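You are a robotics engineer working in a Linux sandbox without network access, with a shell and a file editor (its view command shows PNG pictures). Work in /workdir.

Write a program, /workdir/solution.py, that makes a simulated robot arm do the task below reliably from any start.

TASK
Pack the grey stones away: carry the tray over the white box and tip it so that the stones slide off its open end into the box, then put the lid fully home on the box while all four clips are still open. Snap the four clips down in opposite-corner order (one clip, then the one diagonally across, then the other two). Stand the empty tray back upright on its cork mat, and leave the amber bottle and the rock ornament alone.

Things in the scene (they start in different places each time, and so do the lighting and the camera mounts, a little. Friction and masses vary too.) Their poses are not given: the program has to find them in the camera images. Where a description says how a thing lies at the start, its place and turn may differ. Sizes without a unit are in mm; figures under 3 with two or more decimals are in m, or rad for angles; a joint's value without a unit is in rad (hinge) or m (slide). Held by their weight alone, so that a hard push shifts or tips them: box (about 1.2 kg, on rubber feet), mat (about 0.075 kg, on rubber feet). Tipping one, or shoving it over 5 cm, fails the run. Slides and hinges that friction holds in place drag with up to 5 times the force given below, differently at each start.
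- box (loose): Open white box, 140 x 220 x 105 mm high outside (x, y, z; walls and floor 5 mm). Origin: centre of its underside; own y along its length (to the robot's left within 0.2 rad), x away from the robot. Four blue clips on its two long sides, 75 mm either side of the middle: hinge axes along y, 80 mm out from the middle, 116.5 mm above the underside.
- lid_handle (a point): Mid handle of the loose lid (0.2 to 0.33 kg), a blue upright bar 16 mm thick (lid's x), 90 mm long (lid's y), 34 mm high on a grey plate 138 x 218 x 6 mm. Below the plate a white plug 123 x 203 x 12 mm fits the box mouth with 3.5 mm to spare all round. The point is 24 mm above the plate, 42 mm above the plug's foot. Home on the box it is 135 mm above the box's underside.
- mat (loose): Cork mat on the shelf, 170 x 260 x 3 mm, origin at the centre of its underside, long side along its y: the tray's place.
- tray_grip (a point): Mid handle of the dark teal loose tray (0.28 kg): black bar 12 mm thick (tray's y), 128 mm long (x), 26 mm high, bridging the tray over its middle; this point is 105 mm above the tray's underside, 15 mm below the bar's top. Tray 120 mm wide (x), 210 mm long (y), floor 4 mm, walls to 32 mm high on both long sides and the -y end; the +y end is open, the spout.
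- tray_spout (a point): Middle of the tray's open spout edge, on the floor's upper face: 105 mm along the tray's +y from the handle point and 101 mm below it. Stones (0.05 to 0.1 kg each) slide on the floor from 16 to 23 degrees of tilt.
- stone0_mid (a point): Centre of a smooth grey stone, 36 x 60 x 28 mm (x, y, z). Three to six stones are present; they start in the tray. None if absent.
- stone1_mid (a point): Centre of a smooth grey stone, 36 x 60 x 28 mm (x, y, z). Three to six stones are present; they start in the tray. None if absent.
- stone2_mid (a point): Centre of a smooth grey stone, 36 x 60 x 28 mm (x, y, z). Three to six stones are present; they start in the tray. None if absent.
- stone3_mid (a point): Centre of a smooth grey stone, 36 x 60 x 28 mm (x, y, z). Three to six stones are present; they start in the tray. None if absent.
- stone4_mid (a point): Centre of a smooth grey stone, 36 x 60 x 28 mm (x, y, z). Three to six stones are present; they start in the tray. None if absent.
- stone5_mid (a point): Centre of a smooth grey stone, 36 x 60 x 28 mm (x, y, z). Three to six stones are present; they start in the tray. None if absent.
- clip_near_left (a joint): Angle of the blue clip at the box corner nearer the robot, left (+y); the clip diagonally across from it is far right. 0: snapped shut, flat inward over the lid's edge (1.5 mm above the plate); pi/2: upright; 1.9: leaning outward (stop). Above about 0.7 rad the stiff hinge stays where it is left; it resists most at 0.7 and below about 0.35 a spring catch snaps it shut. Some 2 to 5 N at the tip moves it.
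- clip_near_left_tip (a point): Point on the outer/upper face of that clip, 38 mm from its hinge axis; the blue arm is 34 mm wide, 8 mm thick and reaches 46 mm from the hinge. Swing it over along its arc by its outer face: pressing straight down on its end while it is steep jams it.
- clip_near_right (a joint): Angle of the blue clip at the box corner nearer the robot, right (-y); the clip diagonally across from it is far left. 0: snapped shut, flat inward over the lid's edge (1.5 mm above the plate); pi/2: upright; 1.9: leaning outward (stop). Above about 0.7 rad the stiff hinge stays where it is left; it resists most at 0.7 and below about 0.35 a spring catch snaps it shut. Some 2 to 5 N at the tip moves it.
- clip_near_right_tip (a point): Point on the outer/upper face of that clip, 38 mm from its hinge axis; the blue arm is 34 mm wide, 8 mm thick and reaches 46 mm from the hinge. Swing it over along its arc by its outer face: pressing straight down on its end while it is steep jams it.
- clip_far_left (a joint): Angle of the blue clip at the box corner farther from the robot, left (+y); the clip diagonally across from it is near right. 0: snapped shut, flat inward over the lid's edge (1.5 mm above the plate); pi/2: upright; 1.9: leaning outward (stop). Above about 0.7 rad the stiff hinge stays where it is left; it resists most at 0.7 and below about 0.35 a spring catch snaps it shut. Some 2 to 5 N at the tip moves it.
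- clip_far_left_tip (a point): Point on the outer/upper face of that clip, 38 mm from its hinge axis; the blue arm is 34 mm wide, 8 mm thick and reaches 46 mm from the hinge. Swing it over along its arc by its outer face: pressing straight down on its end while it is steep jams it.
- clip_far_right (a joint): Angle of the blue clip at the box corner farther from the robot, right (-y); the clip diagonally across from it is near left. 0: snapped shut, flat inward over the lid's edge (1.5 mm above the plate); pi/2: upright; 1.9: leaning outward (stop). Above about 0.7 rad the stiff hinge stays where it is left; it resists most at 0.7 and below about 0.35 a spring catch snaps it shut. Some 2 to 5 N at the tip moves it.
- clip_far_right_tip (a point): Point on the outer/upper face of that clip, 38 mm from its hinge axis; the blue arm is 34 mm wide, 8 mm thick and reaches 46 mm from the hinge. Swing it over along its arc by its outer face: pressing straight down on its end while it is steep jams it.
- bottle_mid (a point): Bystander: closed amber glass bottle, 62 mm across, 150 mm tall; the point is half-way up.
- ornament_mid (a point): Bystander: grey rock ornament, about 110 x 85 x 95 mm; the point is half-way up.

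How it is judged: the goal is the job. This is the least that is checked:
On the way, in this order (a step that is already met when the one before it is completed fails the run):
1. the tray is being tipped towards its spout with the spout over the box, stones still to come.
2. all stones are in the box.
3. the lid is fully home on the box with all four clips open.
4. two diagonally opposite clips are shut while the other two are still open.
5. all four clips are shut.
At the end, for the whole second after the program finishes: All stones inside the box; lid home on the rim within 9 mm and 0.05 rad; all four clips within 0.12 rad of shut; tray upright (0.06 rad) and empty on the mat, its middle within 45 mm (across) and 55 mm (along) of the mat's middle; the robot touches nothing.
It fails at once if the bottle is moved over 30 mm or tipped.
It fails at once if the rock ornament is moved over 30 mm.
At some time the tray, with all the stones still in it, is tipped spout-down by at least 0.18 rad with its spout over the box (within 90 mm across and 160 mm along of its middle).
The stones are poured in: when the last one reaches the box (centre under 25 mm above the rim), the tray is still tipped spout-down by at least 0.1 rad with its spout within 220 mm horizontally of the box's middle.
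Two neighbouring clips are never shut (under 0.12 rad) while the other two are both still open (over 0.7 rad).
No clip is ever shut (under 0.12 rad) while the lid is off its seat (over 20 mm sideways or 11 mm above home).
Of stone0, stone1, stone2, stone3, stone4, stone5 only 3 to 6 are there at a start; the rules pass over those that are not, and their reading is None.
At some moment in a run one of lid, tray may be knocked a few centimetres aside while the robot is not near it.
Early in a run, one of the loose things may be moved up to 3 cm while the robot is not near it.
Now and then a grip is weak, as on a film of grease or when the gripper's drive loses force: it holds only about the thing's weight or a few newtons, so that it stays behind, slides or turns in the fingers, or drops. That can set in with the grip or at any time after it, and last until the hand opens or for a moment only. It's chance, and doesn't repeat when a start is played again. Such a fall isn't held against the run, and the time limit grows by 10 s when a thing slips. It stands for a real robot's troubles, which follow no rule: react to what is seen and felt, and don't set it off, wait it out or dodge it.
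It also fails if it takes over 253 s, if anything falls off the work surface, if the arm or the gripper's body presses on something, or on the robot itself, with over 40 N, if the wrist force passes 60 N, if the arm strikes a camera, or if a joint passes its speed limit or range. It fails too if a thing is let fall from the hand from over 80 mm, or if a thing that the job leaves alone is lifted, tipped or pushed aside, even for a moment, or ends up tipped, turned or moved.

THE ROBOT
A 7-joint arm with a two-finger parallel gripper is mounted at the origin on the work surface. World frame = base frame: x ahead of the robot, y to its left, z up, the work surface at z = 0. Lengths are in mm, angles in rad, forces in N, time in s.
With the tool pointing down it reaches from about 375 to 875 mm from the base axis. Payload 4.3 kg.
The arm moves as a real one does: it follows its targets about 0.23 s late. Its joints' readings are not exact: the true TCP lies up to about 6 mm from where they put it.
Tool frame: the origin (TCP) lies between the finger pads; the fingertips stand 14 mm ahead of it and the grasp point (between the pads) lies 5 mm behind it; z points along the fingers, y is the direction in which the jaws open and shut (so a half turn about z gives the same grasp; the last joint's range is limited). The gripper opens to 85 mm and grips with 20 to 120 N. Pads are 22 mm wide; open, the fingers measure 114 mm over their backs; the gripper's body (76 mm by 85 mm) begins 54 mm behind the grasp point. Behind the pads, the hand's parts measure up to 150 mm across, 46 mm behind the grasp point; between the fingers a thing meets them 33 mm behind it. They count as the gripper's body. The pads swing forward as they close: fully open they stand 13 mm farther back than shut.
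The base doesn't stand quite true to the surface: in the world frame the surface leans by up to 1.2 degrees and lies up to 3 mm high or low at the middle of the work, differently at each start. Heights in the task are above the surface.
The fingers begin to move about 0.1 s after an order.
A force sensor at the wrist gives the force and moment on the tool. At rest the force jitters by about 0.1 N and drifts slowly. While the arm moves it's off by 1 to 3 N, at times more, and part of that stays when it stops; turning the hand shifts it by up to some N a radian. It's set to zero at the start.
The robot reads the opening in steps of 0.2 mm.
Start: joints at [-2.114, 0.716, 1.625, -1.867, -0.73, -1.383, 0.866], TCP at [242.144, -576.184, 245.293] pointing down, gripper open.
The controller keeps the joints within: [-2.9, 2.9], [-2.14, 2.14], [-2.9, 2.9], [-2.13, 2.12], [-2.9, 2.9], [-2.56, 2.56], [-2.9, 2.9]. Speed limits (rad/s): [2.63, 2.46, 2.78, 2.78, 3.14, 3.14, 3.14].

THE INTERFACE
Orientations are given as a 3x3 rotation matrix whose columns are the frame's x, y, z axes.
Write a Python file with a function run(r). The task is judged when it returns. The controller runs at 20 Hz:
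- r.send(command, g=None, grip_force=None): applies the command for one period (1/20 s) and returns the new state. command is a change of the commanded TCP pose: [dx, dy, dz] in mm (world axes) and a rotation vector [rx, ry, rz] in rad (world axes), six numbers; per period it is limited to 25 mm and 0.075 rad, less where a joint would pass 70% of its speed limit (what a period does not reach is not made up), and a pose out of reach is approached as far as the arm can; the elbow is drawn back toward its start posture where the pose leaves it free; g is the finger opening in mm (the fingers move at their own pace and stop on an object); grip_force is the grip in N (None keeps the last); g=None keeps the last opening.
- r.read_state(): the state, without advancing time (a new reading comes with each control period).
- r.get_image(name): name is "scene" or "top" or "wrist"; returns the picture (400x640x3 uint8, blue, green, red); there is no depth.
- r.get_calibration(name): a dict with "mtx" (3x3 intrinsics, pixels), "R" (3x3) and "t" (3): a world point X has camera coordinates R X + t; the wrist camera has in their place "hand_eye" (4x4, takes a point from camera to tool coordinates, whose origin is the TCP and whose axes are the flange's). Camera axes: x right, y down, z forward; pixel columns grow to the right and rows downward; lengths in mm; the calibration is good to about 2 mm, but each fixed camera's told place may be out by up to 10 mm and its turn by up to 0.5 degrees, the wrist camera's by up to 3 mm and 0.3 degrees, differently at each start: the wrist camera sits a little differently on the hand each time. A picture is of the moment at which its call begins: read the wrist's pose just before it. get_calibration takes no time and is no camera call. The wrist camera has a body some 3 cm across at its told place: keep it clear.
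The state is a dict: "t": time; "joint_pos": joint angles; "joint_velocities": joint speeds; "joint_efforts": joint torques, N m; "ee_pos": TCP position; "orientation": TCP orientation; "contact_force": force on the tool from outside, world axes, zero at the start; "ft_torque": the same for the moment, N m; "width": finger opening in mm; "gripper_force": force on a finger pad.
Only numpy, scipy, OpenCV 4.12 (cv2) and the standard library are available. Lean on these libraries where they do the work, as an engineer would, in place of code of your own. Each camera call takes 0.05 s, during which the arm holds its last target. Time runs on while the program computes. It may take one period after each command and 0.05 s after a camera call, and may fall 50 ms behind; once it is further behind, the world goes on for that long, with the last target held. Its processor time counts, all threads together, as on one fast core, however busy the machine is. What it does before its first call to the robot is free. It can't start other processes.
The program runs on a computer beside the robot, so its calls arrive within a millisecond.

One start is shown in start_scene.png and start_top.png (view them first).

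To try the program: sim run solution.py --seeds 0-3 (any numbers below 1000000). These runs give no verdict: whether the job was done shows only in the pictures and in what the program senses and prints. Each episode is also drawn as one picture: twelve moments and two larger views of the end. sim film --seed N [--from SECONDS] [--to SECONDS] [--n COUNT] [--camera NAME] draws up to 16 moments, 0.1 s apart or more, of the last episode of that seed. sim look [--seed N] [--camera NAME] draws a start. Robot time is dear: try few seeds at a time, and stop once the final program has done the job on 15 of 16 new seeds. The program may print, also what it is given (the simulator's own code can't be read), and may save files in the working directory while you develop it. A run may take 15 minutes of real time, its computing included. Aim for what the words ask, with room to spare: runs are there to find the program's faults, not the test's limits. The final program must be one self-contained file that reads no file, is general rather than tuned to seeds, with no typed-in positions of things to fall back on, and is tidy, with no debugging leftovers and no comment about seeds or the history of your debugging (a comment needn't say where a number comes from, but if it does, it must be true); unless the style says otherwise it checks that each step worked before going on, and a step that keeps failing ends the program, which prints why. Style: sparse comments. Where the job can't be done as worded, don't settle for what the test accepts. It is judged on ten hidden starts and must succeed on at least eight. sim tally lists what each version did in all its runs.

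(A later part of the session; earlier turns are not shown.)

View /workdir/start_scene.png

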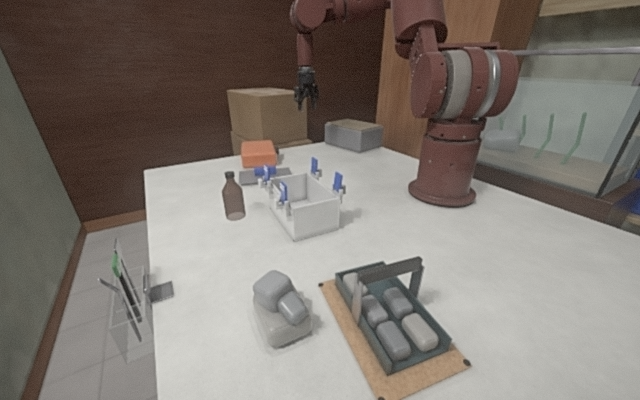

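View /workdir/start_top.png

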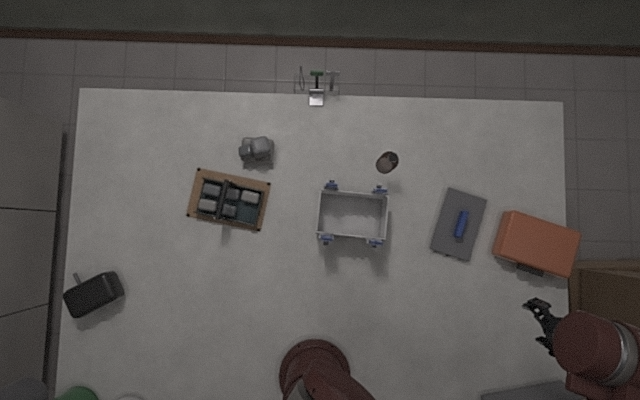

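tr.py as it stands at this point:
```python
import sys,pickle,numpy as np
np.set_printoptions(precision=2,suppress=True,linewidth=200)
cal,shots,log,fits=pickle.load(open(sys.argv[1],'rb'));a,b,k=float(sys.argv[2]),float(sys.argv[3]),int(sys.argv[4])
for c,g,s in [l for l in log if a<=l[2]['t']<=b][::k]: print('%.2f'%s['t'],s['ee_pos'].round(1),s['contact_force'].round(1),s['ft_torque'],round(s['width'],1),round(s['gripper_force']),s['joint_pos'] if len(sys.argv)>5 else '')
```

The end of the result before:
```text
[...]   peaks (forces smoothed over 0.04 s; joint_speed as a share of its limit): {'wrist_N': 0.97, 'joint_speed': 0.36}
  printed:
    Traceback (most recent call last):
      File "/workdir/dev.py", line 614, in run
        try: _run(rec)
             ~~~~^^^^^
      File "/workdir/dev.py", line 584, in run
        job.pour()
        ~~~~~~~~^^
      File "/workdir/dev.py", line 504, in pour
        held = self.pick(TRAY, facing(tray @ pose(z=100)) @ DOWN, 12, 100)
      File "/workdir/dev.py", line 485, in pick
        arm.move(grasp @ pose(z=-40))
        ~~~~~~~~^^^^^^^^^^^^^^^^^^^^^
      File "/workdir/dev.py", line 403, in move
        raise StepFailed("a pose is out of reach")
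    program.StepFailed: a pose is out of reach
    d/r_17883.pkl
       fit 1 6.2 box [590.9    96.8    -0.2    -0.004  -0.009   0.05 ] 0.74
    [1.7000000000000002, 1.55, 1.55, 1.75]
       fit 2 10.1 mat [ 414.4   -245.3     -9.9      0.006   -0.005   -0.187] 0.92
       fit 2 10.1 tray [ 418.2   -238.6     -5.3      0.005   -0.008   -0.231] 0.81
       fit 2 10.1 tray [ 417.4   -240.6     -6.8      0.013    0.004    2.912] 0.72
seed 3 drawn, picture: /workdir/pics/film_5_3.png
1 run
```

```bash
cd /workdir; python3 tr.py d/r_17883.pkl 6 21 4 q
```

```text
6.03 [611.9  65.4 377.3] [ 0.  -0.4 -0.2] [-0.01  0.    0.  ] 85.1 0 [-0.93  0.66  1.88 -1.69 -0.62 -1.66 -0.63]
6.33 [611.9  65.4 377.3] [-0.  -0.2 -0.3] [-0.01  0.    0.  ] 85.1 0 [-0.93  0.65  1.86 -1.69 -0.62 -1.65 -0.64]
6.53 [611.9  65.6 377.4] [-0.5 -0.3 -0.4] [-0.01 -0.   -0.  ] 85.1 0 [-0.93  0.64  1.86 -1.69 -0.61 -1.64 -0.64]
6.72 [612.2  62.3 378.1] [ 0.7  1.1 -0.4] [ 0.03 -0.01  0.01] 85.1 0 [-0.94  0.63  1.85 -1.69 -0.6  -1.63 -0.63]
6.92 [606.6  39.8 373.6] [ 0.5  0.2 -0. ] [0.01 0.01 0.  ] 85.1 0 [-0.99  0.61  1.85 -1.72 -0.58 -1.6  -0.59]
7.12 [598.    8.8 368. ] [ 1.4  0.4 -2.3] [-0.   -0.01 -0.  ] 85.1 0 [-1.07  0.58  1.84 -1.75 -0.55 -1.56 -0.52]
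7.33 [585.6 -27.8 361.6] [-0.4 -1.4  0.4] [ 0.01 -0.01  0.  ] 85.1 0 [-1.16  0.54  1.84 -1.8  -0.52 -1.51 -0.43]
7.53 [567.8 -70.1 353.1] [ 2.1 -0.5 -1.7] [-0.   -0.01 -0.01] 85.1 0 [-1.27  0.49  1.84 -1.85 -0.47 -1.45 -0.34]
7.72 [ 545.6 -111.8  344.8] [-0.  -1.8 -0. ] [-0.01 -0.    0.  ] 85.1 0 [-1.4   0.44  1.85 -1.9  -0.43 -1.39 -0.24]
7.92 [ 519.8 -150.9  336.4] [-1.5 -0.1  1.4] [-0.01  0.   -0.  ] 85.1 0 [-1.53  0.38  1.87 -1.95 -0.37 -1.33 -0.14]
8.12 [ 491.7 -186.3  328.1] [ 0.4 -1.2  1.3] [-0.01  0.01 -0.  ] 85.1 0 [-1.66  0.32  1.89 -2.   -0.32 -1.26 -0.05]
8.32 [ 463.5 -216.2  320.4] [ 0.4 -0.6  0.8] [-0.01  0.01  0.01] 85.1 0 [-1.79  0.25  1.91 -2.04 -0.25 -1.2   0.02]
8.53 [ 437.4 -239.8  313.6] [ 0.9 -0.7 -0.4] [-0.01  0.01  0.  ] 85.1 0 [-1.93  0.18  1.96 -2.07 -0.18 -1.14  0.07]
8.72 [ 415.8 -257.2  308.3] [ 0.8 -0.  -1.4] [-0.01  0.02  0.  ] 85.1 0 [-2.07  0.11  2.03 -2.1  -0.12 -1.1   0.11]
8.93 [ 401.  -268.   304.3] [ 0.4 -0.8 -0.3] [-0.01  0.02 -0.  ] 85.1 0 [-2.21  0.08  2.14 -2.11 -0.08 -1.08  0.15]
9.12 [ 394.3 -272.5  302.4] [-0.1 -0.5 -0.6] [-0.02  0.03 -0.  ] 85.1 0 [-2.27  0.07  2.19 -2.12 -0.07 -1.07  0.18]
9.32 [ 395.1 -271.1  302.4] [-0.6 -0.5 -0.2] [ 0.    0.01 -0.  ] 85.1 0 [-2.28  0.07  2.2  -2.12 -0.06 -1.06  0.18]
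9.53 [ 396.1 -269.5  302.5] [-0.2 -0.5 -0.1] [ 0.01  0.   -0.  ] 85.1 0 [-2.28  0.07  2.2  -2.12 -0.06 -1.06  0.18]
9.72 [ 396.2 -269.2  302.4] [-0.2 -0.2 -0.2] [ 0.  0. -0.] 85.1 0 [-2.28  0.07  2.21 -2.12 -0.06 -1.06  0.18]
9.93 [ 395.4 -269.6  302.2] [ 0.  -0.2 -0.2] [-0.01  0.01 -0.  ] 85.1 0 [-2.28  0.07  2.21 -2.12 -0.06 -1.06  0.18]
10.30 [ 395.2 -269.9  302.2] [-0.2 -0.2 -0.1] [ 0. -0. -0.] 85.1 0 [-2.28  0.07  2.21 -2.12 -0.06 -1.06  0.18]
10.50 [ 396.6 -268.8  301.4] [-1.3 -0.2  1.1] [-0.01  0.02 -0.  ] 65.7 0 [-2.28  0.06  2.21 -2.12 -0.05 -1.06  0.17]
10.70 [ 399.3 -265.2  290.6] [ 0.1 -0.3 -0.4] [-0.01  0.02  0.  ] 50.1 0 [-2.34 -0.01  2.23 -2.12  0.02 -1.    0.11]
10.90 [ 402.6 -261.2  274.5] [-0.7 -0.6 -0.7] [0.01 0.01 0.  ] 50.1 0 [-2.48 -0.09  2.39 -2.12  0.07 -0.95  0.1 ]
11.10 [ 405.8 -257.   259.7] [ 0.1  0.  -0.3] [-0.    0.02 -0.01] 50.1 0 [-2.64 -0.13  2.58 -2.13  0.09 -0.9   0.12]
11.30 [ 408.6 -252.   244.1] [-0.5 -0.5 -1.3] [-0.    0.02 -0.  ] 50.1 0 [-2.76 -0.16  2.74 -2.13  0.09 -0.86  0.16]
11.50 [ 413.1 -245.4  226.6] [-0.5  0.4 -0.5] [ 0.02  0.03 -0.  ] 50.1 0 [-2.86 -0.2   2.87 -2.13  0.08 -0.82  0.19]
11.70 [ 418.7 -245.3  210.6] [-0.1  0.1 -0.1] [ 0.01 -0.   -0.  ] 50.1 0 [-2.88 -0.24  2.89 -2.13  0.09 -0.78  0.19]
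11.90 [ 421.1 -243.1  202.8] [ 0.2 -0.2 -0.3] [0.   0.01 0.  ] 50.1 0 [-2.88 -0.26  2.89 -2.13  0.1  -0.76  0.18]
12.10 [ 422.6 -241.2  202.5] [-0.4 -0.2  0. ] [0.01 0.01 0.01] 50.1 0 [-2.88 -0.26  2.9  -2.13  0.1  -0.76  0.18]
12.30 [ 422.3 -241.9  202.5] [-0.4 -0.1 -0.1] [-0.01  0.01 -0.  ] 50.1 0 [-2.88 -0.26  2.9  -2.13  0.1  -0.76  0.18]
12.50 [ 422.2 -242.1  202.5] [-0.1 -0.2 -0.1] [-0.01  0.01  0.  ] 50.1 0 [-2.88 -0.26  2.9  -2.13  0.1  -0.76  0.18]
12.70 [ 422.3 -241.9  202.4] [-0.4 -0.1 -0.4] [-0.01  0.01 -0.  ] 50.1 0 [-2.88 -0.26  2.9  -2.13  0.1  -0.76  0.18]
12.90 [ 422.4 -241.6  202.4] [-0.1  0.1 -0.4] [-0.    0.02 -0.  ] 50.1 0 [-2.88 -0.26  2.9  -2.13  0.1  -0.76  0.18]
13.10 [ 422.4 -241.6  202.3] [-0.4 -0.1 -0.3] [ 0.    0.02 -0.  ] 50.1 0 [-2.88 -0.26  2.9  -2.13  0.1  -0.76  0.18]
13.30 [ 422.2 -241.6  201.8] [-0.3 -0.2 -0.3] [0.   0.01 0.  ] 50.1 0 [-2.88 -0.27  2.9  -2.13  0.1  -0.76  0.18]
13.50 [ 422.1 -241.7  201.6] [-0.1  0.  -0.5] [0.   0.01 0.01] 50.1 0 [-2.88 -0.27  2.9  -2.13  0.1  -0.76  0.18]
13.70 [ 422.1 -241.7  201.5] [-0.1  0.  -0.3] [ 0.    0.02 -0.  ] 50.1 0 [-2.88 -0.27  2.9  -2.13  0.1  -0.76  0.18]
13.90 [ 422.1 -241.7  201.4] [-0.3  0.  -0.4] [ 0.    0.01 -0.  ] 50.1 0 [-2.88 -0.27  2.9  -2.13  0.1  -0.76  0.18]
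14.10 [ 422.1 -241.7  201.4] [-0.4  0.  -0.2] [-0.    0.01 -0.  ] 50.1 0 [-2.88 -0.27  2.9  -2.13  0.1  -0.76  0.18]
14.30 [ 422.1 -241.7  201.4] [-0.2 -0.2 -0.3] [0.   0.02 0.  ] 50.1 0 [-2.88 -0.27  2.9  -2.13  0.1  -0.76  0.18]
14.50 [ 422.1 -241.7  201.4] [-0.1  0.  -0.5] [0.   0.02 0.  ] 50.1 0 [-2.88 -0.27  2.9  -2.13  0.1  -0.76  0.18]
14.70 [ 422.2 -241.7  201.4] [-0.7  0.2 -0.1] [ 0.    0.03 -0.01] 50.1 0 [-2.88 -0.27  2.9  -2.13  0.1  -0.75  0.18]
14.90 [ 425.4 -242.6  194.4] [-0.8 -0.6 -0.2] [0.   0.02 0.  ] 50.1 0 [-2.89 -0.29  2.9  -2.13  0.11 -0.73  0.16]
15.10 [ 426.9 -243.7  176.8] [-0.2 -0.3  1.3] [-0.02  0.    0.  ] 50.1 0 [-2.9  -0.33  2.9  -2.13  0.14 -0.7   0.14]
15.30 [ 430.9 -242.2  159.8] [-0.5 -1.1 -0.3] [-0.01 -0.01 -0.  ] 50.1 0 [-2.9  -0.38  2.9  -2.13  0.16 -0.66  0.12]
15.50 [ 434.2 -240.8  145.8] [ 0.7  0.3 -0.3] [ 0.   -0.01  0.  ] 50.1 0 [-2.9  -0.41  2.9  -2.13  0.18 -0.63  0.1 ]
15.70 [ 434.9 -240.5  141.6] [ 0.6 -0.2  0.1] [-0.   -0.01 -0.  ] 50.1 0 [-2.9  -0.42  2.9  -2.13  0.19 -0.62  0.1 ]
15.90 [ 435.5 -240.4  141.5] [-0.3 -0.  -0.1] [-0.  0.  0.] 50.1 0 [-2.9  -0.42  2.9  -2.13  0.19 -0.62  0.1 ]
16.10 [ 435.7 -240.3  141.5] [ 0.2  0.  -0.4] [-0.01 -0.   -0.01] 50.1 0 [-2.9  -0.42  2.9  -2.13  0.19 -0.62  0.1 ]
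16.30 [ 436.  -240.1  141.1] [ 0.1 -0.3  0.4] [-0. -0. -0.] 50.1 0 [-2.9  -0.43  2.9  -2.13  0.19 -0.62  0.1 ]
16.50 [ 435.6 -240.1  139.8] [-0.3 -0.2 -0. ] [-0.01  0.01  0.  ] 50.1 0 [-2.9  -0.43  2.9  -2.13  0.19 -0.61  0.09]
16.70 [ 435.5 -240.   138.9] [-0.3 -0.2  0.1] [ 0.01  0.   -0.  ] 50.1 0 [-2.9  -0.43  2.9  -2.13  0.19 -0.61  0.09]
16.90 [ 435.5 -240.   138.8] [-0.2 -0.1 -0.3] [ 0.    0.01 -0.  ] 50.1 0 [-2.9  -0.43  2.9  -2.13  0.19 -0.61  0.09]
17.10 [ 435.5 -240.   138.8] [-0.3 -0.2 -0.4] [-0.01  0.    0.  ] 50.1 0 [-2.9  -0.43  2.9  -2.13  0.19 -0.61  0.09]
17.30 [ 435.6 -240.   138.8] [-0.3 -0.1 -0.1] [-0.  0.  0.] 50.1 0 [-2.9  -0.43  2.9  -2.13  0.19 -0.61  0.09]
17.50 [ 435.6 -240.   138.8] [-0.4 -0.  -0.2] [-0.01  0.01 -0.  ] 50.1 0 [-2.9  -0.43  2.9  -2.13  0.19 -0.61  0.09]
17.70 [ 435.6 -240.   138.8] [-0.2 -0.  -0.4] [-0.    0.01  0.01] 50.1 0 [-2.9  -0.43  2.9  -2.13  0.19 -0.61  0.09]
17.90 [ 435.6 -240.   138.8] [-0.4 -0.3 -0.2] [-0.    0.01 -0.  ] 50.1 0 [-2.9  -0.43  2.9  -2.13  0.19 -0.61  0.09]
18.10 [ 435.6 -240.   138.8] [-0.5 -0.1 -0.3] [-0.    0.01 -0.  ] 50.1 0 [-2.9  -0.43  2.9  -2.13  0.19 -0.61  0.09]
18.30 [ 435.6 -240.   138.8] [-0.3  0.1 -0.5] [-0.01  0.01  0.01] 50.1 0 [-2.9  -0.43  2.9  -2.13  0.19 -0.61  0.09]
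18.50 [ 435.6 -240.   138.8] [-0.4  0.  -0.2] [-0.    0.02 -0.01] 50.1 0 [-2.9  -0.43  2.9  -2.13  0.19 -0.61  0.09]
18.70 [ 435.6 -240.   138.8] [-0.4  0.  -0.3] [-0.    0.01 -0.  ] 50.1 0 [-2.9  -0.43  2.9  -2.13  0.19 -0.61  0.09]
```

```bash
cd /workdir; cat > km.py <<'E'
import numpy as np,pickle
from scipy.spatial.transform import Rotation as Rot
np.set_printoptions(precision=3,suppress=True,linewidth=200)
Q0=np.array([-2.114,0.716,1.625,-1.867,-0.73,-1.383,0.866]);LIM=np.array([2.9,2.14,2.9,2.13,2.9,2.56,2.9]);VM=np.array([2.63,2.46,2.78,2.78,3.14,3.14,3.14])
OFF=np.array([[0,55.25,364.65],[0,55.25,246.055],[0,-45,246.055],[0,-45,195.63],[0,-34.6,195.63],[0,-34.6,179.43],[0,0,179.43]]);SG=[1,1,1,-1,1,-1,1]
def fk(q):
    R=np.eye(3);p=np.zeros(3);A=[];P=[]
    for i in range(7):
        c,s=np.cos(q[i]),np.sin(q[i])*SG[i]
        A.append(R[:,2] if i%2==0 else R[:,1]*SG[i]);P.append(p)
        R=R@(np.array([[c,-s,0],[s,c,0],[0,0,1]]) if i%2==0 else np.array([[c,0,s],[0,1,0],[-s,0,c]]));p=p+R@OFF[i]
    A=np.array(A);T=np.eye(4);T[:3,:3]=R*[-1,-1,1];T[:3,3]=p
    return T,np.r_[np.cross(A,p-np.array(P)).T/1000,A.T]
def null(J):
    n=np.linalg.svd(J)[2][-1];return n*np.sign(n[2])
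if __name__=='__main__':
  for f in ['d/p1_19444.pkl','d/r_17883.pkl']:
    log=pickle.load(open(f,'rb'))[2];Q=np.array([l[2]['joint_pos'] for l in log])[:280]
    for i in range(0,len(Q)-6,6):
        q=Q[i+3];n=null(fk(q)[1]);print('%.2f'%log[i][2]['t'],q,'pull %.3f vel/step %.4f'%(n@(Q0-q),n@(Q[i+6]-Q[i])/6))
E
python3 km.py | head -82
```

```text
0.20 [-2.114  0.716  1.624 -1.867 -0.73  -1.383  0.866] pull 0.000 vel/step -0.0001
0.50 [-2.132  0.676  1.663 -1.816 -0.68  -1.436  0.837] pull 0.001 vel/step -0.0002
0.80 [-2.144  0.649  1.683 -1.782 -0.652 -1.47   0.819] pull 0.005 vel/step -0.0003
1.10 [-2.144  0.649  1.683 -1.781 -0.649 -1.472  0.816] pull 0.006 vel/step -0.0001
1.40 [-2.144  0.649  1.688 -1.78  -0.645 -1.472  0.816] pull 0.005 vel/step 0.0005
1.70 [-2.13   0.625  1.733 -1.841 -0.619 -1.446  0.815] pull 0.010 vel/step -0.0007
2.00 [-2.068  0.59   1.81  -1.922 -0.581 -1.408  0.815] pull 0.023 vel/step -0.0004
2.30 [-1.935  0.574  1.871 -1.979 -0.558 -1.385  0.815] pull 0.034 vel/step -0.0004
2.60 [-1.717  0.584  1.874 -1.985 -0.566 -1.385  0.808] pull 0.040 vel/step -0.0004
2.90 [-1.463  0.635  1.817 -1.926 -0.62  -1.425  0.777] pull 0.046 vel/step -0.0012
3.20 [-1.247  0.696  1.754 -1.836 -0.684 -1.478  0.726] pull 0.066 vel/step -0.0019
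3.50 [-1.125  0.733  1.713 -1.769 -0.724 -1.513  0.684] pull 0.089 vel/step -0.0021
3.80 [-1.111  0.737  1.694 -1.75  -0.732 -1.52   0.671] pull 0.111 vel/step -0.0017
4.10 [-1.106  0.732  1.682 -1.745 -0.731 -1.517  0.664] pull 0.134 vel/step -0.0026
4.55 [-1.104  0.732  1.682 -1.74  -0.729 -1.516  0.614] pull 0.154 vel/step -0.0039
4.85 [-1.099  0.758  1.708 -1.717 -0.749 -1.557  0.428] pull 0.143 vel/step -0.0031
5.15 [-1.088  0.8    1.747 -1.68  -0.784 -1.618  0.133] pull 0.119 vel/step -0.0048
5.45 [-1.07   0.84   1.783 -1.635 -0.82  -1.683 -0.213] pull 0.100 vel/step -0.0065
5.75 [-1.05   0.869  1.807 -1.59  -0.849 -1.735 -0.544] pull 0.100 vel/step -0.0077
6.05 [-1.033  0.879  1.812 -1.555 -0.864 -1.762 -0.79 ] pull 0.129 vel/step -0.0074
6.35 [-1.026  0.874  1.799 -1.541 -0.864 -1.764 -0.89 ] pull 0.179 vel/step -0.0076
6.65 [-1.023  0.851  1.772 -1.539 -0.846 -1.743 -0.912] pull 0.270 vel/step -0.0094
7.10 [-1.02   0.833  1.747 -1.536 -0.826 -1.719 -0.916] pull 0.354 vel/step -0.0043
7.40 [-1.028  0.778  1.729 -1.601 -0.767 -1.652 -0.763] pull 0.465 vel/step -0.0047
7.70 [-1.051  0.666  1.72  -1.734 -0.657 -1.525 -0.446] pull 0.599 vel/step -0.0016
8.00 [-1.062  0.511  1.719 -1.88  -0.517 -1.366 -0.057] pull 0.712 vel/step 0.0010
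8.30 [-1.056  0.335  1.719 -1.997 -0.356 -1.211  0.306] pull 0.779 vel/step 0.0006
8.60 [-1.012  0.179  1.697 -2.069 -0.204 -1.1    0.579] pull 0.774 vel/step -0.0039
8.90 [-0.954  0.098  1.657 -2.099 -0.119 -1.049  0.727] pull 0.712 vel/step -0.0047
9.20 [-0.942  0.091  1.648 -2.107 -0.106 -1.042  0.757] pull 0.704 vel/step 0.0000
9.50 [-0.94   0.091  1.646 -2.109 -0.105 -1.041  0.759] pull 0.705 vel/step -0.0085
9.95 [-0.739  0.133  1.407 -2.121 -0.156 -0.996  0.758] pull 0.984 vel/step -0.0991
10.25 [-0.378  0.228  0.973 -2.123 -0.228 -0.903  0.74 ] pull 1.524 vel/step -0.0404
10.55 [-0.347  0.237  0.944 -2.123 -0.241 -0.888  0.735] pull 1.565 vel/step -0.0012
11.00 [-0.347  0.237  0.935 -2.123 -0.244 -0.887  0.731] pull 1.572 vel/step -0.0022
11.30 [-0.379  0.218  0.897 -2.123 -0.215 -0.887  0.666] pull 1.591 vel/step -0.0034
11.60 [-0.501  0.179  0.837 -2.117 -0.168 -0.909  0.525] pull 1.572 vel/step 0.0003
11.90 [-0.664  0.171  0.759 -2.053 -0.145 -0.964  0.363] pull 1.559 vel/step 0.0004
12.20 [-0.827  0.213  0.7   -1.933 -0.154 -1.044  0.24 ] pull 1.573 vel/step 0.0064
12.50 [-0.996  0.283  0.725 -1.8   -0.203 -1.132  0.192] pull 1.529 vel/step 0.0197
12.80 [-1.128  0.341  0.809 -1.709 -0.258 -1.2    0.194] pull 1.435 vel/step 0.0210
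13.10 [-1.204  0.356  0.904 -1.698 -0.292 -1.225  0.224] pull 1.325 vel/step 0.0201
13.40 [-1.288  0.363  1.023 -1.725 -0.322 -1.236  0.267] pull 1.184 vel/step 0.0199
13.85 [-1.308  0.382  1.055 -1.763 -0.358 -1.2    0.306] pull 1.139 vel/step 0.0141
14.15 [-1.318  0.465  1.078 -1.866 -0.455 -1.096  0.389] pull 1.080 vel/step 0.0117
14.45 [-1.341  0.478  1.115 -1.882 -0.485 -1.082  0.422] pull 1.024 vel/step 0.0090
0.53 [-2.114  0.714  1.625 -1.867 -0.73  -1.383  0.866] pull 0.001 vel/step -0.0000
0.82 [-2.131  0.676  1.662 -1.818 -0.683 -1.432  0.839] pull 0.001 vel/step -0.0003
1.12 [-2.136  0.664  1.672 -1.804 -0.669 -1.45   0.823] pull 0.005 vel/step -0.0002
1.43 [-2.101  0.672  1.69  -1.802 -0.669 -1.464  0.784] pull 0.006 vel/step -0.0008
1.73 [-2.036  0.683  1.718 -1.798 -0.675 -1.486  0.712] pull 0.011 vel/step -0.0011
2.02 [-1.946  0.696  1.753 -1.792 -0.682 -1.515  0.61 ] pull 0.017 vel/step -0.0021
2.33 [-1.835  0.709  1.791 -1.785 -0.688 -1.548  0.484] pull 0.025 vel/step -0.0031
2.62 [-1.709  0.722  1.828 -1.775 -0.692 -1.583  0.34 ] pull 0.036 vel/step -0.0040
2.92 [-1.572  0.732  1.862 -1.763 -0.694 -1.616  0.185] pull 0.049 vel/step -0.0048
3.23 [-1.433  0.738  1.891 -1.75  -0.694 -1.646  0.026] pull 0.067 vel/step -0.0054
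3.52 [-1.298  0.741  1.914 -1.737 -0.694 -1.672 -0.13 ] pull 0.088 vel/step -0.0058
3.83 [-1.175  0.741  1.931 -1.724 -0.694 -1.692 -0.275] pull 0.112 vel/step -0.0060
4.12 [-1.07   0.74   1.941 -1.713 -0.688 -1.705 -0.401] pull 0.146 vel/step -0.0064
4.42 [-0.99   0.731  1.943 -1.703 -0.679 -1.711 -0.5  ] pull 0.190 vel/step -0.0067
4.72 [-0.944  0.714  1.94  -1.697 -0.666 -1.711 -0.565] pull 0.242 vel/step -0.0066
5.03 [-0.933  0.697  1.92  -1.694 -0.653 -1.696 -0.593] pull 0.309 vel/step -0.0061
5.33 [-0.932  0.681  1.903 -1.693 -0.642 -1.68  -0.607] pull 0.366 vel/step -0.0052
5.62 [-0.931  0.667  1.888 -1.691 -0.632 -1.667 -0.619] pull 0.417 vel/step -0.0046
5.92 [-0.93   0.655  1.874 -1.69  -0.623 -1.656 -0.629] pull 0.463 vel/step -0.0052
6.33 [-0.929  0.643  1.86  -1.689 -0.614 -1.645 -0.639] pull 0.507 vel/step -0.0027
6.62 [-0.95   0.625  1.85  -1.694 -0.598 -1.623 -0.619] pull 0.548 vel/step -0.0029
6.92 [-1.047  0.584  1.843 -1.744 -0.56  -1.572 -0.538] pull 0.605 vel/step -0.0017
7.22 [-1.188  0.525  1.842 -1.808 -0.506 -1.497 -0.411] pull 0.661 vel/step -0.0004
7.53 [-1.364  0.452  1.847 -1.884 -0.439 -1.407 -0.262] pull 0.708 vel/step 0.0015
7.83 [-1.558  0.364  1.87  -1.96  -0.36  -1.311 -0.116] pull 0.742 vel/step 0.0010
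8.12 [-1.759  0.265  1.905 -2.027 -0.268 -1.216  0.003] pull 0.774 vel/step -0.0002
8.43 [-1.965  0.161  1.972 -2.078 -0.165 -1.132  0.081] pull 0.852 vel/step -0.0014
8.72 [-2.178  0.083  2.112 -2.108 -0.087 -1.08   0.144] pull -1.134 vel/step 0.0212
9.03 [-2.275  0.067  2.195 -2.117 -0.064 -1.066  0.177] pull -1.093 vel/step 0.0049
9.32 [-2.275  0.067  2.203 -2.117 -0.062 -1.064  0.181] pull -1.088 vel/step 0.0004
9.62 [-2.276  0.067  2.205 -2.117 -0.062 -1.064  0.181] pull -1.086 vel/step 0.0002
9.93 [-2.278  0.067  2.206 -2.118 -0.062 -1.064  0.181] pull -1.087 vel/step 0.0001
10.40 [-2.289  0.051  2.206 -2.118 -0.038 -1.045  0.155] pull -1.059 vel/step 0.0218
10.70 [-2.444 -0.077  2.346 -2.124  0.064 -0.961  0.096] pull -0.492 vel/step 0.0540
11.00 [-2.671 -0.137  2.624 -2.125  0.088 -0.893  0.128] pull -0.782 vel/step 0.0530
11.30 [-2.844 -0.189  2.847 -2.126  0.085 -0.827  0.182] pull -0.968 vel/step 0.0305
```

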